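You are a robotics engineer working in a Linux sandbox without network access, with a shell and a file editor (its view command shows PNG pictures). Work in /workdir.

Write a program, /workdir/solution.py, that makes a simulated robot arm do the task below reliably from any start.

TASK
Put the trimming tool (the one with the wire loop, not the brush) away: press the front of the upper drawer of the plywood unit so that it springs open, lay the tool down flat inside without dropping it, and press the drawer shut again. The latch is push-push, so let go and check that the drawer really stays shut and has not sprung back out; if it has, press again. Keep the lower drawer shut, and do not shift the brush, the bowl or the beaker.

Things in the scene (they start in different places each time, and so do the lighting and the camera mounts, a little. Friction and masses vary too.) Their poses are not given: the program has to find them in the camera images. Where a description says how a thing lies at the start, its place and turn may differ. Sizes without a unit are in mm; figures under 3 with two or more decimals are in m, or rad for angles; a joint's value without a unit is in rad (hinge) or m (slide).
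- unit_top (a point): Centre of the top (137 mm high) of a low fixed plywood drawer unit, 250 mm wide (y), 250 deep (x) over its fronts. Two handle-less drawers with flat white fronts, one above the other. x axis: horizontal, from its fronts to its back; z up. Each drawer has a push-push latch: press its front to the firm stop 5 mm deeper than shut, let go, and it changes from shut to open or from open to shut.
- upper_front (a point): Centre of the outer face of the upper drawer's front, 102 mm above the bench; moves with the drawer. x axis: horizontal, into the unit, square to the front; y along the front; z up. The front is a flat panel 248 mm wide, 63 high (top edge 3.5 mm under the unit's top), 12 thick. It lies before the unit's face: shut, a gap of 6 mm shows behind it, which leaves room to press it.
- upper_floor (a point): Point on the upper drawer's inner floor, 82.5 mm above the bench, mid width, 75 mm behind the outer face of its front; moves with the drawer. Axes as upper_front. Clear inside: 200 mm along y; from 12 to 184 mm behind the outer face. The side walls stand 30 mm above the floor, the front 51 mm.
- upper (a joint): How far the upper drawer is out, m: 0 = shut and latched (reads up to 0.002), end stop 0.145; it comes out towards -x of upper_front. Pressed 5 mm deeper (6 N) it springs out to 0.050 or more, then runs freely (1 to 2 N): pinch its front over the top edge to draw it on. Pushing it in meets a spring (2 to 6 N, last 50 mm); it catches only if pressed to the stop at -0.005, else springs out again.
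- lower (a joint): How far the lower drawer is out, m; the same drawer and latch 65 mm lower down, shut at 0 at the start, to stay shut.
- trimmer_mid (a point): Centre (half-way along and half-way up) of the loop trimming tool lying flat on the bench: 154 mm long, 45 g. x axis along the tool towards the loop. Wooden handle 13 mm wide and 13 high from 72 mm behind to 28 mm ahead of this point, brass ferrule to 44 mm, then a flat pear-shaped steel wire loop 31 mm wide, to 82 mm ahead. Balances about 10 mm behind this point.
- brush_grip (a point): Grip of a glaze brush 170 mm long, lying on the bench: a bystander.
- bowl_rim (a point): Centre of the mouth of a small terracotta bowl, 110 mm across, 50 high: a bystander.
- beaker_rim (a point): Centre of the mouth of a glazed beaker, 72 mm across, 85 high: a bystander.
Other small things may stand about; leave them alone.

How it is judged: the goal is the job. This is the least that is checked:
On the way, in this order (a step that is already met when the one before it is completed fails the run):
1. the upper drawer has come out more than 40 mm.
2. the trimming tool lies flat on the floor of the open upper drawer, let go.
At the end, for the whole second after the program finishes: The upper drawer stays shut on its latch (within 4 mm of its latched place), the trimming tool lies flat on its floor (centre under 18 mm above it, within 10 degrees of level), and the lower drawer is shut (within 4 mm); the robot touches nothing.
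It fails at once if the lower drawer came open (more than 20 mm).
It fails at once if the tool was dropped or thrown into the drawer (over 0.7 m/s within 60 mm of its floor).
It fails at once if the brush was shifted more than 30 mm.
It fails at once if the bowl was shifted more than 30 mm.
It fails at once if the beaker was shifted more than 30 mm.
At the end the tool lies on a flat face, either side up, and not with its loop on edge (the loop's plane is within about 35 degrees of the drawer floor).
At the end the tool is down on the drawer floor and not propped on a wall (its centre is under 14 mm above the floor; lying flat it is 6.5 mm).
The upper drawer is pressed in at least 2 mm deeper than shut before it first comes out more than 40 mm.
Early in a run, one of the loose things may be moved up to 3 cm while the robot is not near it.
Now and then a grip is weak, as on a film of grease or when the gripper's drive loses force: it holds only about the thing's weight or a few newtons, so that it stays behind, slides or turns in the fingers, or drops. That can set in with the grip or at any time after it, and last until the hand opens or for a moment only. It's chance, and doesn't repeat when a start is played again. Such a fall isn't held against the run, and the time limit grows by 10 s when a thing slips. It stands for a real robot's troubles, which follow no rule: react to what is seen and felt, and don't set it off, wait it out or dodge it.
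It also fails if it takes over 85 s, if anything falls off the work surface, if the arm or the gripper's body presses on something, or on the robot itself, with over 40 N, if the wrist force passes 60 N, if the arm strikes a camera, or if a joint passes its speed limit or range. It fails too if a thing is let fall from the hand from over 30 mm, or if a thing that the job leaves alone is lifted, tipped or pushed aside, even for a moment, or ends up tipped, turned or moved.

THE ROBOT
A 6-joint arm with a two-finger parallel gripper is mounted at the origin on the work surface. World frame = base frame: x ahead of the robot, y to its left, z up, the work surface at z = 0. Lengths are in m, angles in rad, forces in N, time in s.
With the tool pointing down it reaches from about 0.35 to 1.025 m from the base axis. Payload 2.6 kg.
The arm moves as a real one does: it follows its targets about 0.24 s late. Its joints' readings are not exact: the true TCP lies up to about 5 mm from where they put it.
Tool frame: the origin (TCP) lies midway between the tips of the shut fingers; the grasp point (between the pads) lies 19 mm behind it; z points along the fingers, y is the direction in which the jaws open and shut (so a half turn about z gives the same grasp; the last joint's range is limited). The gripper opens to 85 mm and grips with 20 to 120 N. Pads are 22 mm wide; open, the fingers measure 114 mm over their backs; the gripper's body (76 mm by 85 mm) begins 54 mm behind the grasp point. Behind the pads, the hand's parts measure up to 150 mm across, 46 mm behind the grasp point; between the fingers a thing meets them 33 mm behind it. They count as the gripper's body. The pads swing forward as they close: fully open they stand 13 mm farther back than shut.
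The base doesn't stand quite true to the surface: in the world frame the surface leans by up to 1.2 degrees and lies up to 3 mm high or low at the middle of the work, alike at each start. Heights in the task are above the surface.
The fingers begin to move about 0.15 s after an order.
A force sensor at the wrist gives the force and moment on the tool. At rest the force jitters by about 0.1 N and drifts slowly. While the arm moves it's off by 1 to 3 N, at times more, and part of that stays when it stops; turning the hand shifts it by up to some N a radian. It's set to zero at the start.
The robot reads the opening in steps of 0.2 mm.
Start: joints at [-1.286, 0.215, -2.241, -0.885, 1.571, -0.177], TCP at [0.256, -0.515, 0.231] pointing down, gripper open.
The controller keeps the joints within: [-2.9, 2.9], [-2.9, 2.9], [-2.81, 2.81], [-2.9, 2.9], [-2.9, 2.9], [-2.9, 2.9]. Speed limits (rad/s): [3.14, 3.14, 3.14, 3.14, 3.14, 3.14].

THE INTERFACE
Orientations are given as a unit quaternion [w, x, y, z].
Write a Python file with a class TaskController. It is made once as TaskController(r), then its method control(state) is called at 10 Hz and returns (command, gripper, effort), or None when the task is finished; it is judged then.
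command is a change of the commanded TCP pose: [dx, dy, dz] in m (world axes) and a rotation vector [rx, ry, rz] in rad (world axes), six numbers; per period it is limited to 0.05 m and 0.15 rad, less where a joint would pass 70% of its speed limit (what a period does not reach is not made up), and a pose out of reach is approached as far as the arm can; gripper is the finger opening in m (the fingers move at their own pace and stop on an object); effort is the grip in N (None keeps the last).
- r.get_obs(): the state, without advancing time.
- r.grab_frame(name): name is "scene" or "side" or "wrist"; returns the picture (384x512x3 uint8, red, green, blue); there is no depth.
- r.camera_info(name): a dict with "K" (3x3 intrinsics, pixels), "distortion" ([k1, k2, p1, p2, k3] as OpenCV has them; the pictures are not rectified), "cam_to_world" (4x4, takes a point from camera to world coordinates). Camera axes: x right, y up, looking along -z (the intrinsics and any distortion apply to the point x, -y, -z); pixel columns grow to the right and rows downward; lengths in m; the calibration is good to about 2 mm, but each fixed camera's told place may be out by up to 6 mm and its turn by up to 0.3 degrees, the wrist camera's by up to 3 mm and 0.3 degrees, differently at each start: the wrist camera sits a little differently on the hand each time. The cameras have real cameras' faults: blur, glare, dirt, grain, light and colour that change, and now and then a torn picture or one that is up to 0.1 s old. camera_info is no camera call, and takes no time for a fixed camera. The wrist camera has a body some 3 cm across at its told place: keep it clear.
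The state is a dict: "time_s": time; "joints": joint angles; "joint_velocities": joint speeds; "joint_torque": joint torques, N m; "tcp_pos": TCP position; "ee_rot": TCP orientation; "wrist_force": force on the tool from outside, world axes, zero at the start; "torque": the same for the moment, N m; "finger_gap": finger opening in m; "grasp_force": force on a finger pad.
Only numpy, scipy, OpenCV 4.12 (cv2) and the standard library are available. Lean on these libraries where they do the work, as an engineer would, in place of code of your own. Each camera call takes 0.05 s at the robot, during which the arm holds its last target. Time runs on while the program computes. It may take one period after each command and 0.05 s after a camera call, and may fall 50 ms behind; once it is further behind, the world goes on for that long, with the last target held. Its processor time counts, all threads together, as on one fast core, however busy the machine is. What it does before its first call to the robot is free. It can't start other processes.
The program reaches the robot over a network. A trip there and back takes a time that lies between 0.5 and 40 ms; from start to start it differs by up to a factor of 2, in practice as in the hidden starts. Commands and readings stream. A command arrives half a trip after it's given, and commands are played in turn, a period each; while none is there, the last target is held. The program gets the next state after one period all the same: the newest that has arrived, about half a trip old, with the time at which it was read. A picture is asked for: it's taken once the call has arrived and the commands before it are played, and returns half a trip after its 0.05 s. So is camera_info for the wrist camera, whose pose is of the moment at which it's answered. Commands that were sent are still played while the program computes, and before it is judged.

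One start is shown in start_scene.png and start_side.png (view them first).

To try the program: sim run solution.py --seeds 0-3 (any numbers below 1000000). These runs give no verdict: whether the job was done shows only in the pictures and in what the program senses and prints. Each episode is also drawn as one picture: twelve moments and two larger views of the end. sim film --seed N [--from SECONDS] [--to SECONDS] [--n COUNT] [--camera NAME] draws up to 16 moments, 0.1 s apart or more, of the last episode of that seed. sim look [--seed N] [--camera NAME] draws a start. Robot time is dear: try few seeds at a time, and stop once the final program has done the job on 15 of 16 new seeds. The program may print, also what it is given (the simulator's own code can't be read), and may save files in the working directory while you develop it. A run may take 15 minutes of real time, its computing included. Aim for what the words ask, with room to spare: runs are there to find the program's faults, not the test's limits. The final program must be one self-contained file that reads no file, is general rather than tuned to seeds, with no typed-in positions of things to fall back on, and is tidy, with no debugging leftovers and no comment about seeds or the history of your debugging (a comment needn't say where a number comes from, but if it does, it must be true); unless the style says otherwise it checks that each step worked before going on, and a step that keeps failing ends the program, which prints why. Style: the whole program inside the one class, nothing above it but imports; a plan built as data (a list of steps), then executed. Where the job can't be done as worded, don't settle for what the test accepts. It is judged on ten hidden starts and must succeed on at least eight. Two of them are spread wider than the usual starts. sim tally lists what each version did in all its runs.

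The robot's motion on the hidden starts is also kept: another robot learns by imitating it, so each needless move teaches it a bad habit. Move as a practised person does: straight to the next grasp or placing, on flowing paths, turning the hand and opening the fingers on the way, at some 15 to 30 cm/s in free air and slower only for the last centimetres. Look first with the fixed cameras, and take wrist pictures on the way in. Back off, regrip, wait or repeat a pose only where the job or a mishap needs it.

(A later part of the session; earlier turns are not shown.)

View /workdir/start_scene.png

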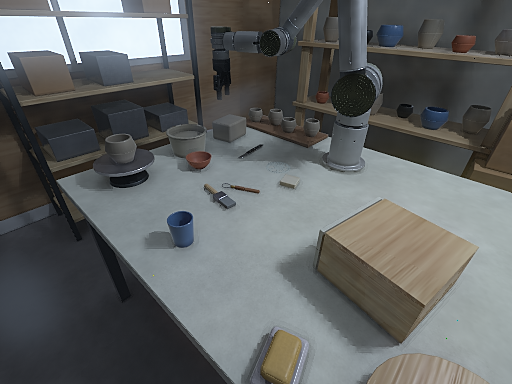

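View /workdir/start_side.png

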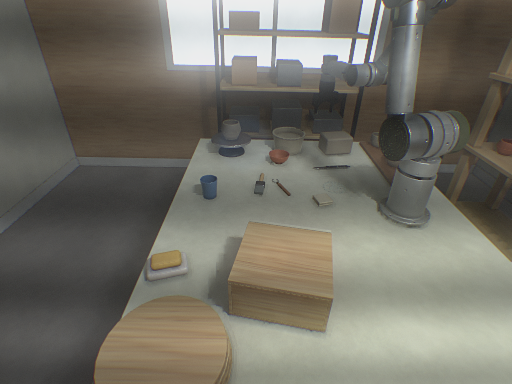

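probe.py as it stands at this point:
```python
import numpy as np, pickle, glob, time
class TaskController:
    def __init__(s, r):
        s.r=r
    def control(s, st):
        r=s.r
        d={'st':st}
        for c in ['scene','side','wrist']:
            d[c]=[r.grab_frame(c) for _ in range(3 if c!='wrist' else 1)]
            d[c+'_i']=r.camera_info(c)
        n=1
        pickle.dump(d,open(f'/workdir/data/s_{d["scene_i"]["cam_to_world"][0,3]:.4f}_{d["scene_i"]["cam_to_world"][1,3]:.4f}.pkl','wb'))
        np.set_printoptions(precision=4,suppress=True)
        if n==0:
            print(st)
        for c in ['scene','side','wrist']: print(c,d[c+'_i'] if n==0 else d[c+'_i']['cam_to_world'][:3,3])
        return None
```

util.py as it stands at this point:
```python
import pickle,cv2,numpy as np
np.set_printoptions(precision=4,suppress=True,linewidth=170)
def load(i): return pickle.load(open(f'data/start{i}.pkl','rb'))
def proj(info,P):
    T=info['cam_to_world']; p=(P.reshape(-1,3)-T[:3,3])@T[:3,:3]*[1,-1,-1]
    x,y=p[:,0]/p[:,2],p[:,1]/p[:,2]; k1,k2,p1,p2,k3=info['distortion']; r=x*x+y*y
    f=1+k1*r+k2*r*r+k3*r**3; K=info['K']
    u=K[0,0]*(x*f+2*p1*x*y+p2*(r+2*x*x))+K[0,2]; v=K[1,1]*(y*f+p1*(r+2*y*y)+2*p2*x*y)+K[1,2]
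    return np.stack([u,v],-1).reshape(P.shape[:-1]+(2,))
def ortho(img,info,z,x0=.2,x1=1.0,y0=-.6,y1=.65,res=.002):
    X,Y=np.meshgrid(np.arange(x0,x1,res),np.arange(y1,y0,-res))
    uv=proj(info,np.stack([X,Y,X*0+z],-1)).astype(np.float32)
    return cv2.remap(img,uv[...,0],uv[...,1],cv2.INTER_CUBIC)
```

```bash
cd /workdir; cat > solution.py <<'E'
import cv2
import numpy as np
from scipy.ndimage import map_coordinates
from scipy.optimize import least_squares
from scipy.spatial.transform import Rotation


class TaskController:
    """Puts the loop trimming tool away in the upper push-push drawer.

    The hand points down throughout and its jaws move along the drawer's travel, so one
    orientation serves for pressing, pinching the front and laying the tool in.
    Steps are generators that yield once per control period and raise Failed on a mishap.
    """

    class Failed(Exception):
        """A step did not work; `resume` names the step to go on with (default: the same)."""

        def __init__(self, why, resume=None):
            super().__init__(why)
            self.resume = resume

    UP = np.array([0.0, 0.0, 1.0])
    PERIOD = 0.1

    # The unit, in its own frame: origin on the bench under the middle of the shut fronts'
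    # outer face, x into the unit, z up.
    CARCASS = np.array([[x, y, z] for z in (0.0, 0.137) for x, y in
                        ((0.018, -0.125), (0.25, -0.125), (0.25, 0.125), (0.018, 0.125))])
    FRONT_TOP, FRONT_THICK, FLOOR, LATCH_TRAVEL = 0.1335, 0.012, 0.0825, 0.005
    DRAWN_OUT = 0.132           # how far the drawer is drawn to let the hand in
    PRESS_Z, PINCH_Z, CLEAR_Z = 0.112, 0.117, 0.153

    # The tool, along its axis from its centre towards the loop.
    BALANCE, HANDLE = -0.010, 0.013

    # The hand.
    FINGER_BACK = 0.0125        # from the TCP to the back of a shut finger
    OPEN_FRONT, OPEN_TOOL, OPEN_RELEASE = 0.042, 0.038, 0.030
    SPEED, ACCELERATION, TURN_RATE = 0.27, 0.6, 1.1
    FORCE_LIMIT = 38.0
    # The arm's response: its position is this weighted mean of its past targets.
    LAG_TIMES = np.array([0.1, 0.2, 0.3, 0.4, 0.5, 0.6])
    LAG_WEIGHTS = np.array([0.105, 0.405, 0.265, 0.14, 0.055, 0.03])

    def __init__(self, r):
        self.r = r
        self.plan = [
            # name, action, tries
            ("survey", self.survey, 3),
            ("press open", self.press_open, 4),
            ("draw out", self.draw_out, 4),
            ("pick tool", self.pick_tool, 5),
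            ("lay tool in", self.lay_tool_in, 5),
            ("press shut", self.press_shut, 4),
        ]
        self.template_points, self.template = self.tool_template()
        self.routine = None

    # ------------------------------------------------------------------ running the plan

    def control(self, state):
        self.note(state)
        if self.routine is None:
            self.start()
        try:
            next(self.routine)
        except StopIteration:
            return None
        return self.command(), self.opening, self.effort

    def start(self):
        self.goal = self.position.copy()
        self.yaw = self.sent_yaw = np.arctan2(self.axes[1, 0], self.axes[0, 0])
        self.speed, self.opening, self.effort = 0.0, self.gap, 30.0
        self.sent = [np.r_[self.time, self.goal]]
        self.droop = np.zeros(3)
        self.in_contact = False
        self.routine = self.execute()

    def execute(self):
        names = [name for name, _, _ in self.plan]
        failures = dict.fromkeys(names, 0)
        index = 0
        while index < len(self.plan):
            name, action, tries = self.plan[index]
            try:
                yield from action()
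                index += 1
            except self.Failed as failure:
                print(f"{self.time:.1f} s, {name}: {failure}")
                failures[name] += 1
                if failures[name] == tries:
                    print(f"Giving up: '{name}' failed {tries} times.")
                    return
                index = names.index(failure.resume or name)
        print(f"Done after {self.time:.1f} s: the tool is in the drawer and the drawer stays shut.")

    # ------------------------------------------------------------------ the steps

    def survey(self):
        """Find the unit and the tool with the fixed cameras."""
        self.opening = 0.0
        yield
        views = [self.look(name) for name in ("scene", "side")]
        self.find_unit(views)
        self.out = 0.0
        self.tool = self.find_tool(views, self.origin[2])

    def press_open(self):
        """Press the shut front, give way as it springs out and rise above it."""
        yield from self.press()
        spring = 0.05
        path = [self.at(-spring - 0.016, self.PRESS_Z), self.at(-spring + 0.004, self.CLEAR_Z)]
        for _ in self.glide(path, speed=0.16):
            if self.local(self.position)[0] < -0.03:
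                self.in_contact = False
            yield
        self.in_contact = False
        yield from self.wait_for(lambda: self.local(self.position)[2] > self.FRONT_TOP - 0.012)
        self.opening = self.OPEN_FRONT
        yield from self.wait(2)
        self.out = self.measure_out(self.look("wrist"))
        if self.out < 0.035:
            raise self.Failed("the drawer has not sprung open")

    def draw_out(self):
        """Pinch the front over its top edge and draw the drawer on."""
        middle = self.FRONT_THICK / 2
        self.opening = self.OPEN_FRONT
        path = [self.at(middle - self.out, self.CLEAR_Z - 0.01), self.at(middle - self.out, self.PINCH_Z)]
        yield from self.follow(path, self.unit_yaw, speed=0.12)
        self.opening, self.effort = 0.0, 20.0
        yield from self.wait_for(lambda: self.gap < self.FRONT_THICK + 0.006, 1.0)
        self.in_contact = True
        yield from self.follow([self.at(middle - self.DRAWN_OUT, self.PINCH_Z)], speed=0.16)
        views = [self.look(name) for name in ("scene", "side")]
        pinched = abs(self.gap - self.FRONT_THICK) < 0.005
        self.out = middle - self.local(self.position)[0]
        self.opening = self.OPEN_TOOL
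        yield
        self.tool = self.find_tool(views, self.origin[2]) or self.tool
        yield from self.wait_for(lambda: self.gap > self.FRONT_THICK + 0.004, 1.0)
        self.in_contact = False
        if not pinched:
            yield from self.rise(self.CLEAR_Z)
            self.out = self.measure_out(self.look("wrist"))
            raise self.Failed("the fingers missed the front", "press open" if self.out < 0.035 else None)

    def pick_tool(self):
        """Come down over the tool, feel for what it lies on and grip it where it balances."""
        if self.tool is None:
            yield from self.search_tool()
        self.opening = self.OPEN_TOOL
        grip, yaw = self.grip_pose()
        hover = grip + 0.085 * self.UP
        yield from self.follow(self.route(hover), yaw, end_speed=0.05)
        yield from self.wait(2)
        seen = self.find_tool([self.look("wrist")], self.tool["centre"][2] - self.HANDLE / 2, self.tool["centre"])
        self.tool = seen
        if seen is None:
            raise self.Failed("the tool is not where it was")
        grip, yaw = self.grip_pose()
        yield from self.follow([grip + 0.04 * self.UP, grip + 0.008 * self.UP], yaw, speed=0.15, end_speed=0.015)
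        yield from self.touch_down(grip[2] - 0.015)
        self.support = self.position[2]
        self.goal[2] = self.support + 0.0035
        self.opening, self.effort = 0.0, 40.0
        yield from self.wait_for(lambda: self.state["grasp_force"] > 10 or self.gap < 0.005, 1.2)
        self.in_contact = False
        self.underside = self.position[2] - self.support
        ahead = np.dot(self.heading(self.yaw), self.heading(self.tool["yaw"]))
        self.loop_side = np.sign(ahead)
        if not self.holding():
            yield from self.recover("the fingers missed the handle")

    def lay_tool_in(self):
        """Carry the tool over the front, set it down on the drawer's floor and let go."""
        depth = (self.FRONT_THICK + 0.018) / 2 - self.out / 2
        side = self.heading(self.unit_yaw) * self.loop_side * self.BALANCE
        rest = self.at(depth, self.FLOOR + self.underside) + side
        for _ in self.glide(self.route(rest + 0.009 * self.UP), self.unit_yaw, end_speed=0.015):
            if not self.holding():
                yield from self.recover("the tool slipped from the fingers")
            yield
        yield from self.touch_down(rest[2] - 0.015)
        self.goal[2] = self.position[2]
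        self.opening = self.OPEN_RELEASE
        yield from self.wait_for(lambda: self.gap > self.HANDLE + 0.005, 1.0)
        self.in_contact = False
        yield from self.rise(self.CLEAR_Z, end_speed=0.1)
        self.tool = self.find_tool([self.look("wrist")], self.origin[2] + self.FLOOR, rest)

    def press_shut(self):
        """Push the drawer home, let go and see that it stays there."""
        yield from self.press()
        yield from self.follow([self.at(-0.04, self.PRESS_Z), self.at(-0.06, self.CLEAR_Z + 0.01)], speed=0.16)
        self.in_contact = False
        yield from self.wait(5)
        self.out = self.measure_out(self.look("wrist"))
        if self.out > 0.015:
            raise self.Failed("the drawer has sprung back out")

    # ------------------------------------------------------------------ parts of steps

    def press(self):
        """Push the upper front to its firm stop with the back of the shut fingers."""
        touch = -self.out - self.FINGER_BACK
        stop = self.LATCH_TRAVEL - self.FINGER_BACK
        before = self.at(touch - 0.012, self.PRESS_Z)
        x, _, z = self.local(self.goal)
        if x < touch - 0.1:
            path = [self.at(touch - 0.07, self.PRESS_Z + 0.008), before]
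        else:
            path = [self.at(touch - 0.025, max(z, self.CLEAR_Z)), self.at(touch - 0.025, self.PRESS_Z), before]
        is_open = self.out > 0.02
        for _ in self.glide(path, self.unit_yaw, end_speed=0.06 if is_open else 0.02):
            self.opening = 0.0
            yield
        unloaded = self.force.copy()
        if is_open:
            for _ in self.glide([self.at(stop - 0.006, self.PRESS_Z)], speed=0.15, end_speed=0.02):
                self.in_contact = self.local(self.position)[0] > -0.07
                yield
        else:
            stop = np.inf
        self.in_contact = True
        while (push := (unloaded - self.force) @ self.inward) < 11.5:
            x = self.local(self.goal)[0]
            if stop == np.inf and push > 3.0:
                stop = self.local(self.position)[0] + self.LATCH_TRAVEL
            if x > 0.025:
                break
            self.goal += self.inward * self.PERIOD * (0.02 if x < stop + 0.003 else 0.007)
            yield
        self.speed = 0.0
        miss = self.local(self.position)[0] + self.FINGER_BACK - self.LATCH_TRAVEL
        if abs(miss) < 0.02 and not is_open:
            self.origin += miss * self.inward

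    def touch_down(self, lowest):
        """Creep down until something is felt under the hand."""
        unloaded = self.force[2]
        while self.force[2] - unloaded < 2.5 and self.goal[2] > lowest:
            self.goal[2] -= 0.014 * self.PERIOD
            yield
        self.speed = 0.0
        self.in_contact = True

    def recover(self, why):
        self.tool = None
        self.opening = self.OPEN_TOOL
        yield from self.rise(self.CLEAR_Z + 0.03)
        raise self.Failed(why, "pick tool")

    def search_tool(self):
        yield from self.wait(3)
        views = [self.look(name) for name in ("wrist", "scene", "side")]
        self.tool = self.find_tool(views, self.origin[2])
        if self.tool is None:
            raise self.Failed("the tool is nowhere to be seen")

    def holding(self):
        return abs(self.gap - self.HANDLE) < 0.004

    def grip_pose(self):
        """The point under the tool's balance, and the hand's yaw nearest to the drawer's."""
        point = self.tool["centre"] + self.BALANCE * self.heading(self.tool["yaw"]) - self.HANDLE / 2 * self.UP
        turn = (self.tool["yaw"] - self.unit_yaw + np.pi / 2) % np.pi - np.pi / 2
        return point, self.unit_yaw + turn

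    def route(self, target):
        """Waypoints to `target`: up, across clear of the drawer, and down."""
        height = self.origin[2] + self.CLEAR_Z + 0.015
        return [np.r_[self.goal[:2], max(height, self.goal[2])], np.r_[target[:2], height], target]

    # ------------------------------------------------------------------ motion

    def note(self, state):
        self.state = state
        self.time, self.gap = state["time_s"], state["finger_gap"]
        self.position, self.force = np.array(state["tcp_pos"]), np.array(state["wrist_force"])
        self.axes = Rotation.from_quat(state["ee_rot"], scalar_first=True).as_matrix()

    def command(self):
        """The change of target that brings the hand to `goal`, allowing for the arm's droop."""
        past = np.array(self.sent[-30:])
        lagged = np.array([np.interp(self.time - self.LAG_TIMES, past[:, 0], c) for c in past[:, 1:].T])
        if not self.in_contact:
            pace = np.linalg.norm(lagged[:, 0] - lagged[:, 3]) / 0.3
            error = self.position - lagged @ self.LAG_WEIGHTS - self.droop
            self.droop += error * 0.4 / (1 + (pace / 0.12) ** 2)
        last = past[-1, 1:]
        target = self.goal - self.droop
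        now = max(self.r.get_obs()["time_s"], past[-1, 0])
        self.sent += [np.r_[now, last], np.r_[now + self.PERIOD - 0.001, target]]
        turn, self.sent_yaw = self.yaw - self.sent_yaw, self.yaw
        return np.r_[target - last, 0.0, 0.0, turn]

    def glide(self, waypoints, yaw=None, speed=SPEED, end_speed=0.0, rounding=0.05):
        """Move the goal along the waypoints with rounded corners, turning the hand on the way.

        Yields the distance still to go, once per period.
        """
        corners = [self.goal.copy()]
        for point in waypoints:
            if np.linalg.norm(point - corners[-1]) > 0.002:
                corners.append(point)
        if len(corners) == 1:
            corners.append(waypoints[-1] + 1e-4 * self.UP)
        curve = [corners[0]]
        u = np.linspace(0, 1, 20)[:, None]
        for a, b, c in zip(corners, corners[1:], corners[2:]):
            enter, leave = (b + (p - b) * min(0.49, rounding / np.linalg.norm(p - b)) for p in (a, c))
            curve.extend((1 - u) ** 2 * enter + 2 * u * (1 - u) * b + u ** 2 * leave)
        curve = np.array(curve + [corners[-1]])
        along = np.r_[0, np.cumsum(np.linalg.norm(np.diff(curve, axis=0), axis=1))]
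        s, ds = np.linspace(0, along[-1], max(8, int(along[-1] / 0.002)), retstep=True)
        points = np.column_stack([np.interp(s, along, c) for c in curve.T])

        share = np.clip((s / s[-1] - 0.1) / 0.7, 0, 1)
        yaws = self.yaw + (0.0 if yaw is None else yaw - self.yaw) * share ** 2 * (3 - 2 * share)
        bend = np.linalg.norm(np.gradient(np.gradient(points, ds, axis=0), ds, axis=0), axis=1)
        v = np.minimum(speed, np.sqrt(1.5 * self.ACCELERATION / (bend + 1e-9)))
        v = np.minimum(v, self.TURN_RATE / (np.abs(np.gradient(yaws, ds)) + 1e-9))
        v[0], v[-1] = min(v[0], self.speed), min(v[-1], end_speed)
        v = np.sqrt(np.min(v ** 2 + 2 * self.ACCELERATION * np.abs(s[:, None] - s), axis=1))
        times = np.r_[0, np.cumsum(2 * ds / (v[1:] + v[:-1]))]

        ticks = int(np.ceil(times[-1] / self.PERIOD))
        for t in np.arange(1, ticks + 1) * times[-1] / ticks:
            self.goal = np.array([np.interp(t, times, c) for c in points.T])
            self.yaw, self.speed = np.interp(t, times, yaws), np.interp(t, times, v)
            yield s[-1] - np.interp(t, times, s)

    def follow(self, *path, **how):
        yield from self.glide(*path, **how)

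    def rise(self, height, **how):
        yield from self.follow([np.r_[self.goal[:2], max(self.goal[2], self.origin[2] + height)]], **how)

    def wait(self, periods):
        self.speed = 0.0
        for _ in range(periods):
            yield

    def wait_for(self, condition, timeout=1.0):
        deadline = self.time + timeout
        while not condition() and self.time < deadline:
            yield from self.wait(1)

    @staticmethod
    def heading(yaw):
        return np.array([np.cos(yaw), np.sin(yaw), 0.0])

    def at(self, x, z):
        """A point in the unit's middle plane, in the world."""
        return self.origin + x * self.inward + z * self.UP

    def local(self, point):
        """A world point in the unit's frame."""
        return np.array([self.inward, np.cross(self.UP, self.inward), self.UP]) @ (point - self.origin)

    # ------------------------------------------------------------------ seeing

    def look(self, name):
        """A picture as channels that ignore the light's strength: warmth, redness, log brightness."""
        earlier = self.time, self.position, self.axes
        picture = self.r.grab_frame(name)
        self.note(self.r.get_obs())
        if name == "wrist":
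            view = dict(self.wrist_info)
            share = np.clip(1 - 0.05 / max(self.time - earlier[0], 0.05), 0, 1)
            hand = np.eye(4)
            hand[:3, 3] = earlier[1] + share * (self.position - earlier[1])
            turn = Rotation.from_matrix(self.axes @ earlier[2].T) ** share
            hand[:3, :3] = turn.as_matrix() @ earlier[2]
            view.update(cam_to_world=hand @ self.wrist_mount, hand=hand, gap=self.gap)
        else:
            view = dict(self.r.camera_info(name))
        view["image"] = self.channels(picture)
        return view

    @staticmethod
    def channels(picture):
        logs = np.log(cv2.GaussianBlur(picture.astype(np.float32), (0, 0), 0.8) + 12)
        return cv2.transform(logs, np.array([[1, 0, -1], [1, -1, 0], [1 / 3, 1 / 3, 1 / 3]]))

    @staticmethod
    def project(view, points):
        """Pixels of world points."""
        pose, matrix = np.asarray(view["cam_to_world"]), np.asarray(view["K"])
        k1, k2, p1, p2, k3 = view["distortion"]
        p = (points - pose[:3, 3]) @ pose[:3, :3]
        depth = np.maximum(-p[..., 2], 1e-3)
        x, y = np.clip(p[..., 0] / depth, -1.4, 1.4), np.clip(-p[..., 1] / depth, -1.4, 1.4)
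        r = x * x + y * y
        radial = 1 + r * (k1 + r * (k2 + r * k3))
        x, y = (x * radial + 2 * p1 * x * y + p2 * (r + 2 * x * x),
                y * radial + 2 * p2 * x * y + p1 * (r + 2 * y * y))
        return np.stack([matrix[0, 0] * x + matrix[0, 2], matrix[1, 1] * y + matrix[1, 2]], -1)

    def sample(self, view, points):
        """The channels at a 2-D array of world points, and which of the points are in sight."""
        pixels = self.project(view, points).astype(np.float32)
        values = cv2.remap(view["image"], pixels, None, cv2.INTER_LINEAR, borderMode=cv2.BORDER_REPLICATE)
        rows, columns = view["image"].shape[:2]
        u, v = pixels[..., 0], pixels[..., 1]
        seen = (u > 0) & (u < columns - 1) & (v > 0) & (v < rows - 1)
        if "hand" in view:
            # Where each line of sight crosses the plane of the fingertips.
            eye = self.wrist_mount[:3, 3]
            ray = (points - view["hand"][:3, 3]) @ view["hand"][:3, :3] - eye
            x, y = (eye[i] - ray[..., i] * eye[2] / ray[..., 2] for i in (0, 1))
            seen &= (x > 0.017) | ((np.abs(y) < view["gap"] / 2 - 0.005) & (x > -0.045))
        return values, seen

    @staticmethod
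    def grid(xs, ys, z):
        x, y = np.meshgrid(xs, ys)
        return np.stack([x, y, np.full_like(x, z)], -1)

    def carcass(self, pose):
        x, y, z, yaw = pose
        return Rotation.from_euler("z", yaw).apply(self.CARCASS) + [x, y, z]

    def find_unit(self, views):
        """Fit the carcass to the outline of the plywood in the fixed cameras."""
        bench = self.grid(np.arange(0.2, 0.95, 0.004), np.arange(-0.5, 0.7, 0.004), 0.0)
        # The footprint is where a column of the unit's height looks wooden in every view.
        warmth = []
        for view in views:
            layers = [self.sample(view, bench + z * self.UP)[0][..., 0] for z in (0.005, 0.07, 0.132)]
            warmth.append(np.min(layers, axis=0) - np.median(layers[0]))
        warmth = np.min(warmth, axis=0)
        wood = (warmth > 0.5 * np.percentile(warmth, 97)).astype(np.uint8)
        wood = cv2.morphologyEx(wood, cv2.MORPH_OPEN, cv2.getStructuringElement(cv2.MORPH_ELLIPSE, (9, 9)))
        count, labels, stats, _ = cv2.connectedComponentsWithStats(wood)
        if count < 2:
            raise self.Failed("the unit is nowhere to be seen")
        footprint = bench[labels == 1 + stats[1:, cv2.CC_STAT_AREA].argmax()]
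        centre, _, angle = cv2.minAreaRect(footprint[:, :2].astype(np.float32))
        # The fronts face along the bench, away from the side camera.
        yaw = np.radians((angle - 45) % 90 + 45)
        pose = np.r_[np.r_[centre, 0] - self.CARCASS[:, 0].mean() * self.heading(yaw), yaw]
        for reach in (14, 7, 4):
            edges = [self.outline_edges(view, pose, reach) for view in views]
            fit = least_squares(lambda p: np.concatenate([
                ((self.project(view, mix @ self.carcass(p)) - found) * normals).sum(1)
                for view, (mix, normals, found) in zip(views, edges)]), pose, loss="soft_l1", f_scale=0.7)
            pose = fit.x
        if np.sum(np.abs(fit.fun) < 2) < 80:
            raise self.Failed("the unit's outline does not fit")
        self.origin, self.inward = pose[:3].copy(), self.heading(pose[3])
        self.unit_yaw = pose[3] - np.pi / 2

    def outline_edges(self, view, pose, reach):
        """Points of the carcass's outline (as mixes of its corners), their outward normals and
        the pixels within `reach` of them at which the wood ends."""
        corners = self.project(view, self.carcass(pose))
        first = cv2.convexHull(corners.astype(np.float32), returnPoints=False).ravel()
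        second = np.roll(first, -1)
        t = np.linspace(0.08, 0.92, 16)[:, None]
        mix = np.vstack([np.eye(8)[i] * (1 - t) + np.eye(8)[j] * t for i, j in zip(first, second)])
        sides = np.repeat(corners[second] - corners[first], len(t), axis=0)
        normals = sides[:, ::-1] * [1, -1] / np.linalg.norm(sides, axis=1)[:, None]
        pixels = self.project(view, mix @ self.carcass(pose))
        offsets = np.arange(-reach, reach + 0.1, 0.25)
        lines = pixels[:, None] + offsets[:, None] * normals[:, None]
        inner, outer = (map_coordinates(view["image"][..., 0], (lines + d * normals[:, None]).T[::-1],
                                        order=1, mode="nearest").T for d in (-1.5, 1.5))
        drop = inner - outer
        good = drop.max(1) > 0.08
        return mix[good], normals[good], lines[np.arange(len(lines)), drop.argmax(1)][good]

    def measure_out(self, view):
        """How far the upper drawer is out: where, at the height of its top edge, wood gives way to its front."""
        xs = np.arange(-0.17, 0.06, 0.001)
        strip = self.grid(xs, np.arange(0.02, 0.09, 0.002), self.FRONT_TOP)
        points = self.origin + strip @ np.array([self.inward, self.heading(self.unit_yaw), self.UP])
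        values, seen = self.sample(view, points)
        known = seen.mean(0) > 0.5
        xs, warmth = xs[known], np.median(values[..., 0], axis=0)[known]
        # The best split into neutral before it and wood behind it.
        count = np.arange(1, len(xs))
        sums = np.cumsum(warmth - warmth.mean())[:-1]
        split = np.argmax(-sums / np.sqrt(count * count[::-1]))
        return max(0.0, self.FRONT_THICK - xs[split])

    @classmethod
    def tool_template(cls):
        """Points round the tool in its own frame, and how their channels differ from the background."""
        picture = np.zeros((100, 380, 3), np.float32)   # 0.5 mm a pixel

        def pixels(outline):
            return np.round((np.array(outline) + [90, 25]) * 2).astype(np.int32)

        half = [(44, 4), (58, 13), (68, 15), (78, 10), (82, 0)]
        cv2.polylines(picture, [pixels(half + [(x, -y) for x, y in half[::-1]])], False, (0, 0, -0.7), 4)
        cv2.rectangle(picture, *pixels([(28, -5), (44, 5)]), (0.7, 0.2, -0.2), -1)
        cv2.rectangle(picture, *pixels([(-72, -7), (28, 7)]), (0.7, 0.4, -0.7), -1)
        picture = cv2.resize(cv2.GaussianBlur(picture, (0, 0), 3), (76, 20), interpolation=cv2.INTER_AREA)
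        points = cls.grid((np.arange(76) + 0.5) * 0.0025 - 0.09, (np.arange(20) + 0.5) * 0.0025 - 0.025, 0.0)
        return points.reshape(-1, 3), picture.reshape(-1, 3)

    def tool_scores(self, view, poses):
        """Correlation of the template with the view for each pose (x, y, z, yaw), over what is in sight."""
        cos, sin = np.cos(poses[:, 3:]), np.sin(poses[:, 3:])
        a, b, _ = self.template_points.T
        points = poses[:, None, :3] + np.stack([cos * a - sin * b, sin * a + cos * b, 0 * cos * a], -1)
        values, seen = self.sample(view, points)
        # Much bluer than the bench is the beaker, standing in the way.
        seen &= values[..., 0] > view["bench_warmth"] - 0.2
        share = seen / np.maximum(seen.sum(1, keepdims=True), 1)
        gains = np.array([1.0, 1.5, 0.5])
        image, model = values * gains, self.template * gains
        image_mean, model_mean = np.einsum("np,npc->nc", share, image), share @ model
        cross = (share * np.einsum("npc,pc->np", image, model)).sum(1) - (image_mean * model_mean).sum(1)
        image_var = (share * np.einsum("npc,npc->np", image, image)).sum(1) - (image_mean ** 2).sum(1)
        model_var = share @ (model ** 2).sum(1) - (model_mean ** 2).sum(1)
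        in_sight = seen @ self.template[:, 0] / self.template[:, 0].sum()
        return cross / np.sqrt((image_var + 0.003) * (model_var + 1e-6)) * np.minimum(1, in_sight / 0.6)

    def fit_tool(self, view, pose):
        """The best pose on the line through `pose`, either way round, then polished."""
        slides = np.arange(-0.06, 0.061, 0.008)[:, None] * np.r_[self.heading(pose[3]), 0]
        best = (-1.0, pose)
        for start in (pose, pose + [0, 0, 0, np.pi]):
            scores = self.tool_scores(view, start + slides)
            start, score = start + slides[scores.argmax()], scores.max()
            for size in (0.004, 0.002, 0.002, 0.001, 0.001) if score > 0.35 else ():
                moves = size * np.array([np.r_[self.heading(start[3]), 0],
                                         np.r_[self.heading(start[3] + np.pi / 2) / 2, 0], [0, 0, 0, 12]])
                trials = start + np.vstack([np.zeros(4), moves, -moves])
                scores = self.tool_scores(view, trials)
                start = start + (np.sign(scores[1:4] - scores[4:]) * (np.maximum(scores[1:4], scores[4:]) > scores[0])) @ moves
                score = scores.max()
            best = max(best, (score, start), key=lambda fit: fit[0])
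        return best

    def find_tool(self, views, support, near=None):
        """The tool lying on a level at height `support`, on the whole bench or near a point; else None."""
        z = support + self.HANDLE / 2
        step = 0.0025
        if near is None:
            area = self.grid(np.arange(0.25, 0.95, step), np.arange(-0.55, 0.35, step), z)
        else:
            area = self.grid(*(c + np.arange(-0.15, 0.15, step) for c in near[:2]), z)
        fits = []
        for view in views:
            values, seen = self.sample(view, area)
            if not seen.any():
                continue
            view["bench_warmth"] = np.percentile(values[seen][:, 0], 25)
            # Candidates are reddish bars no wider than a handle.
            red = cv2.GaussianBlur(values[..., 0] / 2 + values[..., 1], (0, 0), 1.0)
            bars = cv2.morphologyEx(red, cv2.MORPH_TOPHAT, np.ones((13, 13), np.uint8)) * seen
            level = max(0.12, 0.4 * np.sort(bars, axis=None)[-150])
            count, labels, stats, _ = cv2.connectedComponentsWithStats((bars > level).astype(np.uint8))
            for label in 1 + np.flatnonzero(stats[1:, cv2.CC_STAT_AREA] > 40):
                blob = area[labels == label]
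                spread, axes = np.linalg.eigh(np.cov(blob[:, :2].T))
                width, length = np.sqrt(12 * spread)
                if 0.03 < length < 0.17 and 0.006 < width < 0.03:
                    fits.append(self.fit_tool(view, np.r_[blob.mean(0), np.arctan2(axes[1, 1], axes[0, 1])]))
        self.fits = fits
        score, pose = max(fits, key=lambda fit: fit[0], default=(0.0, None))
        return {"centre": pose[:3], "yaw": pose[3], "score": score} if score > 0.55 else None
E
python3 - <<'E'
s=open('/workdir/solution.py').read()
s=s.replace('''        self.in_contact = False
        self.routine = self.execute()''','''        self.in_contact = False
        self.wrist_info = self.r.camera_info("wrist")
        hand = np.eye(4)
        hand[:3, :3], hand[:3, 3] = self.axes, self.position
        self.wrist_mount = np.linalg.inv(hand) @ self.wrist_info["cam_to_world"]
        self.routine = self.execute()''')
open('/workdir/solution.py','w').write(s)
E
sed -i 's/range(3 if c!=.wrist. else 1)/range(1)/' probe.py; sim run probe.py --seeds 20-59 > log0.txt; python3 - <<'E'
import re,os
t=open('log0.txt').read()
for m in re.finditer(r'seed (\d+):.*?scene \[\s*(\S+)\s+(\S+)',t,re.S):
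    os.rename(f'data/s_{float(m[2]):.4f}_{float(m[3]):.4f}.pkl',f'data/start{m[1]}.pkl')
E
cat > t1.py <<'E'
from util import *
import time
from solution import TaskController as T
c=T(None); ims=[]
for i in range(60):
    d=load(i); t=time.process_time()
    vs=[dict(d[n+'_i'],image=c.channels(d[n][0])) for n in ('scene','side')]
    c.find_unit(vs); t1=time.process_time()-t; out=[]
    for v in vs:
        r=c.find_tool([v],c.origin[2]); out.append((r,sorted([round(float(f[0]),2) for f in c.fits])[::-1][:3]))
    t=time.process_time(); r=c.find_tool(vs,c.origin[2]); t=time.process_time()-t
    a,b=out[0][0],out[1][0]
    # beaker
    g=c.grid(np.arange(.3,1,.003),np.arange(-.5,.4,.003),0); w=np.max([c.sample(v,g+[0,0,z])[0][...,0]-np.median(c.sample(v,g)[0][...,0]) for v in vs for z in (.01,.08)],0)
    bk=g[w<-.25].mean(0)
    s=f'{i} unit {c.origin.round(3)} {np.degrees(c.unit_yaw):.0f} {out[0][1]} {out[1][1]} t {t1:.2f} {t:.2f} '
    if a and b: s+=f"d {((a['centre']-b['centre'])*1e3).round()[:2]} {np.degrees((a['yaw']-b['yaw']+np.pi)%(2*np.pi)-np.pi):.0f}"
    if r:
        c.tool=r; p,y=c.grip_pose(); e=bk-p
        s+=f" grip {p[:2].round(2)} loc {c.local(p)[:2].round(3)} turn {np.degrees(y-c.unit_yaw):.0f} bk {e@c.heading(y):.3f} {e@c.heading(y+np.pi/2):.3f} bkloc {c.local(bk)[:2].round(2)}"
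    print(s)
    im=d['scene'][0].copy()
    im=cv2.resize(im,None,fx=1.5,fy=1.5)
    if r:
        uv=proj(d['scene_i'],np.array([r['centre']+k*c.heading(r['yaw']) for k in (-.08,.09)]))*1.5
        cv2.circle(im,tuple(uv[0].astype(int)),2,(0,255,0),-1);cv2.circle(im,tuple(uv[1].astype(int)),2,(255,0,0),-1)
    im=im[220:420,230:500].copy(); cv2.putText(im,str(i),(5,190),0,.6,(255,0,255),2); ims.append(im)
cv2.imwrite('o.png',np.vstack([np.hstack(ims[7*j:7*j+7]) for j in range(8)])[...,::-1])
E
OMP_NUM_THREADS=1 python3 t1.py
```

View /workdir/o.png

```text
0 unit [ 0.439  0.233 -0.002] -16 [0.9, 0.67, 0.54] [0.84, 0.67, 0.5] t 0.05 0.10 d [ -4. -11.] 1 grip [ 0.71 -0.03] loc [-0.177 -0.336] turn 15 bk 0.115 0.120 bkloc [-0.03 -0.42]
1 unit [ 0.679  0.12  -0.004] 14 [0.84, 0.53] [0.82, 0.61, 0.23] t 0.05 0.07 d [2. 4.] 0 grip [ 0.6  -0.28] loc [-0.367  0.172] turn -56 bk 0.015 0.245 bkloc [-0.24 -0.04]
2 unit [ 0.479  0.189 -0.005] -13 [0.89, 0.63] [0.92, 0.68] t 0.04 0.07 d [-5.  4.] 0 grip [ 0.58 -0.11] loc [-0.265 -0.168] turn -57 bk 0.008 0.240 bkloc [-0.14 -0.37]
3 unit [ 0.561  0.139 -0.006] 2 [0.9, 0.52, 0.49] [0.87, 0.61, 0.54] t 0.04 0.08 d [-1. 11.] -1 grip [ 0.59 -0.15] loc [-0.289 -0.022] turn 87 bk 0.186 -0.192 bkloc [-0.11 -0.22]
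4 unit [ 0.495  0.203 -0.   ] -13 [0.92, 0.58, 0.49] [0.86, 0.66, 0.34] t 0.04 0.09 d [ -6. -10.] -0 grip [ 0.58 -0.08] loc [-0.255 -0.154] turn 44 bk 0.222 -0.101 bkloc [-0.17 -0.38]
5 unit [ 0.478  0.266 -0.006] -7 [0.78, 0.6, 0.22] [0.83, 0.63, 0.54] t 0.04 0.08 d [ -8. -13.] 1 grip [ 0.42 -0.2 ] loc [-0.47 -0.  ] turn -36 bk 0.137 0.335 bkloc [-0.28 -0.31]
6 unit [ 0.481  0.249 -0.006] -4 [0.91, 0.55, 0.51] [0.82, 0.67, 0.49] t 0.04 0.08 d [ 3. -3.] 1 grip [ 0.43 -0.16] loc [-0.407  0.021] turn 23 bk 0.351 0.050 bkloc [-0.22 -0.28]
7 unit [ 0.545  0.231 -0.001] -9 [0.81, 0.65, 0.48] [0.84, 0.66] t 0.04 0.08 d [-7. -1.] 1 grip [ 0.6  -0.09] loc [-0.304 -0.105] turn -11 bk 0.116 0.103 bkloc [-0.23 -0.24]
8 unit [ 0.539  0.257 -0.004] 9 [0.82, 0.6] [0.84, 0.61, 0.25] t 0.04 0.07 d [ 8. 13.] 0 grip [ 0.43 -0.25] loc [-0.484  0.187] turn -69 bk -0.035 0.381 bkloc [-0.31 -0.16]
9 unit [ 0.507  0.151 -0.006] 8 [0.91, 0.66, 0.46] [0.89, 0.62] t 0.04 0.07 d [ -9. -10.] -0 grip [ 0.49 -0.11] loc [-0.26   0.058] turn 77 bk 0.073 -0.258 bkloc [-0.24 -0.21]
10 unit [ 0.483  0.091 -0.007] -12 [0.89, 0.54] [0.58, 0.57] t 0.04 0.06 d [25. 29.] 175 grip [ 0.52 -0.12] loc [-0.204 -0.08 ] turn 60 bk 0.234 -0.132 bkloc [-0.07 -0.31]
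11 unit [ 0.41   0.158 -0.003] -15 [0.91, 0.65, 0.5] [0.9, 0.72] t 0.04 0.07 d [-9.  2.] -1 grip [ 0.53 -0.2 ] loc [-0.315 -0.211] turn -85 bk -0.216 0.169 bkloc [-0.08 -0.36]
12 unit [ 0.43   0.146 -0.004] -10 [0.56, 0.52, 0.46] [0.75, 0.63, 0.47] t 0.04 0.11 d [-280. -134.] 82 grip [ 0.71 -0.13] loc [-0.218 -0.323] turn 6 bk 0.042 0.120 bkloc [-0.09 -0.35]
13 unit [ 0.5    0.235 -0.003] -7 [0.88, 0.54, 0.48] [0.91, 0.65] t 0.04 0.07 d [-1.  8.] 1 grip [ 0.62 -0.02] loc [-0.236 -0.154] turn -55 bk 0.051 0.133 bkloc [-0.2  -0.29]
14 unit [ 0.569  0.249 -0.002] 11 [0.91, 0.66, 0.25] [0.88, 0.58, 0.22] t 0.04 0.07 d [-2.  8.] -1 grip [ 0.55 -0.1 ] loc [-0.337  0.081] turn 72 bk 0.178 -0.232 bkloc [-0.24 -0.19]
15 unit [ 0.474  0.265 -0.009] -14 [0.88, 0.55] [0.71, 0.51] t 0.04 0.06 d [3. 5.] 1 grip [ 0.48 -0.28] loc [-0.531 -0.138] turn 20 bk 0.290 0.237 bkloc [-0.21 -0.33]
16 unit [ 0.567  0.091 -0.005] -5 [0.86, 0.51] [0.8, 0.62, 0.48] t 0.04 0.08 d [ 1. 18.] 2 grip [ 0.66 -0.17] loc [-0.251 -0.11 ] turn -4 bk 0.113 0.182 bkloc [-0.08 -0.23]
17 unit [ 0.591  0.104 -0.004] -4 [0.9, 0.55] [0.83, 0.64, 0.25] t 0.04 0.07 d [5. 9.] -1 grip [ 0.4  -0.28] loc [-0.395  0.161] turn 41 bk 0.408 -0.085 bkloc [-0.19 -0.2 ]
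18 unit [ 0.428  0.273 -0.01 ] -13 [0.9, 0.46, 0.45] [0.86, 0.53, 0.48] t 0.04 0.10 d [-3.  1.] -1 grip [ 0.47 -0.19] loc [-0.442 -0.143] turn 62 bk 0.307 -0.099 bkloc [-0.22 -0.38]
19 unit [ 0.436  0.307 -0.004] -13 [0.9, 0.61, 0.49] [0.91, 0.64, 0.26] t 0.04 0.08 d [-11.  -3.] -1 grip [ 0.42 -0.06] loc [-0.363 -0.073] turn 72 bk 0.241 -0.288 bkloc [-0.22 -0.42]
20 unit [ 0.596  0.111 -0.002] -0 [0.91, 0.63, 0.5] [0.79, 0.61, 0.21] t 0.04 0.08 d [-7.  0.] -1 grip [ 0.34 -0.26] loc [-0.374  0.258] turn 19 bk 0.468 0.042 bkloc [-0.18 -0.17]
21 unit [ 0.542  0.218 -0.005] -13 [0.82, 0.57] [0.84, 0.63, 0.37] t 0.05 0.09 d [-2. -9.] 2 grip [ 0.46 -0.14] loc [-0.366 -0.004] turn -30 bk 0.106 0.350 bkloc [-0.12 -0.27]
22 unit [ 0.561  0.196 -0.   ] 5 [0.92, 0.62, 0.56] [0.87, 0.53, 0.5] t 0.04 0.11 d [2. 6.] -1 grip [ 0.53 -0.11] loc [-0.305  0.058] turn 32 bk nan nan bkloc [nan nan]
23 unit [ 0.54   0.146 -0.002] -13 [0.93, 0.54, 0.48] [0.83, 0.61, 0.22] t 0.04 0.08 d [-4.  5.] -1 grip [ 0.64 -0.12] loc [-0.237 -0.158] turn 41 bk 0.174 0.003 bkloc [-0.12 -0.29]
24 unit [ 0.488  0.28  -0.002] -0 [0.9, 0.6, 0.52] [0.85, 0.64] t 0.04 0.08 d [-4. 10.] -1 grip [ 0.65 -0.26] loc [-0.543 -0.158] turn 51 bk 0.254 0.095 bkloc [-0.29 -0.24]
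25 unit [ 0.476  0.077 -0.008] -5 [0.89, 0.5] [0.78, 0.55, 0.49] t 0.04 0.07 d [-4.  1.] -1 grip [ 0.58 -0.33] loc [-0.401 -0.134] turn 29 bk 0.271 0.170 bkloc [-0.12 -0.29]
26 unit [ 0.506  0.17  -0.005] 6 [0.86, 0.62, 0.48] [0.89, 0.6] t 0.04 0.08 d [0. 7.] -0 grip [ 0.51 -0.26] loc [-0.425  0.044] turn -77 bk -0.115 0.352 bkloc [-0.23 -0.27]
27 unit [ 0.434  0.161 -0.013] -6 [0.87, 0.63] [0.7, 0.64] t 0.05 0.06 d [113. 187.] -10 grip [ 0.5  -0.04] loc [-0.189 -0.084] turn 78 bk 0.092 -0.230 bkloc [-0.14 -0.33]
28 unit [ 0.513  0.149 -0.005] -15 [0.76, 0.49] [0.5, 0.48, 0.47] t 0.04 0.08  grip [ 0.54 -0.04] loc [-0.177 -0.071] turn -50 bk 0.064 0.241 bkloc [-0.07 -0.3 ]
29 unit [ 0.428  0.165 -0.012] -8 [0.84, 0.56] [0.8, 0.66] t 0.04 0.06 d [-2. -6.] 0 grip [ 0.59 -0.19] loc [-0.33  -0.206] turn -2 bk 0.179 0.117 bkloc [-0.22 -0.39]
30 unit [ 0.488  0.115 -0.004] 3 [0.9, 0.62] [0.63, 0.49, 0.25] t 0.04 0.07 d [-42. 249.] 79 grip [ 0.54 -0.04] loc [-0.153 -0.04 ] turn -14 bk 0.274 0.081 bkloc [-0.14 -0.33]
31 unit [ 0.54   0.046 -0.002] -1 [0.84, 0.47] [0.83, 0.58] t 0.04 0.07 d [-0.  2.] 0 grip [ 0.63 -0.31] loc [-0.356 -0.1  ] turn -43 bk -0.075 0.267 bkloc [-0.11 -0.23]
32 unit [ 0.462  0.169 -0.002] -6 [0.8, 0.56, 0.49] [0.82, 0.61, 0.23] t 0.04 0.08 d [-8. -6.] 0 grip [ 0.35 -0.23] loc [-0.409  0.07 ] turn -40 bk 0.132 0.427 bkloc [-0.17 -0.31]
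33 unit [ 0.474  0.209 -0.005] -8 [0.9, 0.64, 0.5] [0.78, 0.67, 0.44] t 0.04 0.09 d [-5. -8.] -0 grip [ 0.52 -0.24] loc [-0.44  -0.115] turn 22 bk 0.277 0.178 bkloc [-0.17 -0.3 ]
34 unit [ 0.479  0.232 -0.006] 4 [0.91, 0.61, 0.53] [0.85, 0.6, 0.49] t 0.04 0.10 d [ 5. -5.] 0 grip [ 0.45 -0.18] loc [-0.412  0.065] turn 31 bk 0.347 -0.031 bkloc [-0.26 -0.25]
35 unit [ 0.457  0.238 -0.01 ] 13 [0.92, 0.62] [0.84, 0.54] t 0.04 0.06 d [ -6. -11.] -1 grip [ 0.52 -0.15] loc [-0.39  0.03] turn 10 bk 0.274 0.025 bkloc [-0.32 -0.23]
36 unit [ 0.409  0.186 -0.   ] -4 [0.84, 0.57, 0.48] [0.81, 0.62, 0.25] t 0.04 0.08 d [ 1. 20.] 1 grip [ 0.54 -0.23] loc [-0.404 -0.158] turn -11 bk 0.154 0.241 bkloc [-0.2  -0.35]
37 unit [ 0.492  0.18  -0.001] 6 [0.83, 0.53, 0.52] [0.75, 0.61, 0.48] t 0.04 0.10 d [-6.  4.] 3 grip [ 0.55 -0.34] loc [-0.526 -0.012] turn -4 bk 0.224 0.236 bkloc [-0.31 -0.25]
38 unit [ 0.5    0.239 -0.006] 4 [0.9, 0.64, 0.44] [0.86, 0.57, 0.25] t 0.04 0.08 d [-11. -12.] -0 grip [ 0.44 -0.21] loc [-0.44   0.088] turn 36 bk 0.371 -0.064 bkloc [-0.28 -0.25]
39 unit [ 0.511  0.223 -0.005] -6 [0.83, 0.56] [0.85, 0.57] t 0.04 0.06 d [-0. 12.] 0 grip [ 0.51 -0.15] loc [-0.374 -0.035] turn -34 bk 0.087 0.322 bkloc [-0.16 -0.29]
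40 unit [ 0.501  0.155 -0.003] -14 [0.91, 0.65, 0.51] [0.81, 0.56, 0.49] t 0.04 0.10 d [6. 5.] -0 grip [ 0.42 -0.13] loc [-0.298  0.007] turn 26 bk 0.375 0.088 bkloc [-0.06 -0.29]
41 unit [0.536 0.308 0.005] 10 [0.93, 0.56, 0.47] [0.83, 0.64] t 0.04 0.07 d [-1. 10.] 0 grip [ 0.51 -0.11] loc [-0.407  0.093] turn 1 bk 0.253 0.026 bkloc [-0.38 -0.16]
42 unit [ 0.55   0.159 -0.002] 6 [0.79, 0.45, 0.43] [0.75, 0.55, 0.5] t 0.04 0.11 d [-5. -5.] 3 grip [ 0.55 -0.3 ] loc [-0.459  0.046] turn -36 bk 0.006 0.331 bkloc [-0.2  -0.15]
43 unit [ 0.545  0.113 -0.002] 10 [0.84, 0.49] [0.78, 0.55, 0.23] t 0.04 0.06 d [-10.  23.] 1 grip [ 0.49 -0.11] loc [-0.214  0.09 ] turn -63 bk 0.075 0.296 bkloc [-0.15 -0.21]
44 unit [ 0.547  0.081 -0.005] 14 [0.71, 0.52, 0.46] [0.59, 0.23] t 0.03 0.07 d [135. 144.] 48 grip [ 0.55 -0.08] loc [-0.155  0.037] turn -50 bk 0.165 0.200 bkloc [-0.15 -0.22]
45 unit [ 0.486  0.266 -0.002] 9 [0.78, 0.5, 0.48] [0.85, 0.56, 0.47] t 0.04 0.11 d [ -9. -14.] 1 grip [ 0.4  -0.22] loc [-0.466  0.163] turn -68 bk 0.039 0.432 bkloc [-0.34 -0.25]
46 unit [ 0.486  0.1   -0.008] 3 [0.84, 0.54, 0.5] [0.76, 0.6] t 0.04 0.07 d [-4. -1.] 2 grip [ 0.64 -0.27] loc [-0.381 -0.134] turn -3 bk 0.112 0.237 bkloc [-0.15 -0.26]
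47 unit [ 0.479  0.098 -0.01 ] -13 [0.9, 0.55] [0.8, 0.66, 0.24] t 0.04 0.06 d [ 1. -2.] 1 grip [ 0.7  -0.17] loc [-0.215 -0.278] turn 30 bk 0.165 0.145 bkloc [-0.01 -0.35]
48 unit [ 0.512  0.308 -0.008] 6 [0.83, 0.58, 0.51] [0.75, 0.66, 0.47] t 0.04 0.10 d [-4. -1.] 1 grip [ 0.52 -0.25] loc [-0.552  0.049] turn -9 bk 0.216 0.228 bkloc [-0.36 -0.2 ]
49 unit [ 0.481  0.097 -0.005] 3 [0.87, 0.53, 0.47] [0.77, 0.61, 0.46] t 0.04 0.08 d [2. 3.] -1 grip [ 0.68 -0.17] loc [-0.277 -0.182] turn 61 bk 0.155 0.035 bkloc [-0.12 -0.23]
50 unit [0.672 0.139 0.   ] 14 [0.9, 0.55, 0.53] [0.87, 0.61, 0.2] t 0.04 0.08 d [ 1. 29.] 179 grip [ 0.54 -0.16] loc [-0.254  0.197] turn 73 bk 0.113 -0.257 bkloc [-0.22 -0.08]
51 unit [ 0.586  0.139 -0.003] -9 [0.86, 0.55, 0.5] [0.88, 0.59, 0.48] t 0.04 0.10 d [-4. -7.] -2 grip [ 0.36 -0.23] loc [-0.398  0.17 ] turn 55 bk 0.478 -0.160 bkloc [-0.1  -0.24]
52 unit [ 0.482  0.203 -0.003] -16 [0.91, 0.56, 0.53] [0.89, 0.67, 0.5] t 0.04 0.10 d [-3. 11.] 0 grip [ 0.65 -0.21] loc [-0.353 -0.275] turn -64 bk -0.196 0.161 bkloc [-0.11 -0.33]
53 unit [0.495 0.124 0.001] 13 [0.81, 0.6] [0.66, 0.52, 0.46] t 0.03 0.07 d [-173.  145.] 15 grip [ 0.43 -0.05] loc [-0.157  0.106] turn -86 bk 0.103 0.336 bkloc [-0.24 -0.24]
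54 unit [ 0.405  0.082 -0.007] 1 [0.87, 0.57, 0.48] [0.65, 0.54, 0.45] t 0.04 0.08 d [-15. 164.] -85 grip [ 0.51 -0.09] loc [-0.172 -0.105] turn 4 bk 0.303 -0.010 bkloc [-0.16 -0.41]
55 unit [ 0.458  0.28  -0.007] -8 [0.9, 0.57] [0.86, 0.6, 0.35] t 0.03 0.07 d [-5. -6.] -1 grip [ 0.39 -0.19] loc [-0.473  0.002] turn 54 bk 0.469 -0.139 bkloc [-0.17 -0.38]
56 unit [ 0.65   0.113 -0.008] 6 [0.92, 0.61] [0.84, 0.67] t 0.04 0.07 d [2. 2.] 0 grip [ 0.67 -0.13] loc [-0.247  0.004] turn 21 bk 0.112 -0.039 bkloc [-0.24 -0.11]
57 unit [ 0.475  0.237 -0.001] -5 [0.89, 0.58] [0.77, 0.66, 0.23] t 0.04 0.07 d [-11.   9.] 1 grip [ 0.5  -0.32] loc [-0.55  -0.069] turn 17 bk 0.298 0.274 bkloc [-0.2  -0.27]
58 unit [ 0.478  0.139 -0.002] -9 [0.9, 0.66] [0.73, 0.63] t 0.04 0.06 d [-15. -18.] 0 grip [ 0.42 -0.34] loc [-0.484 -0.025] turn 33 bk 0.476 0.177 bkloc [-0.08 -0.33]
59 unit [ 0.431  0.169 -0.004] -3 [0.85, 0.6, 0.48] [0.9, 0.51, 0.24] t 0.03 0.07 d [-4. -5.] -0 grip [ 0.52 -0.14] loc [-0.306 -0.109] turn -56 bk 0.004 0.220 bkloc [-0.19 -0.29]
/workdir/t1.py:15: RuntimeWarning: Mean of empty slice.
  bk=g[w<-.25].mean(0)
numpy/_core/_methods.py:136: RuntimeWarning: invalid value encountered in divide
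  ret = um.true_divide(
```

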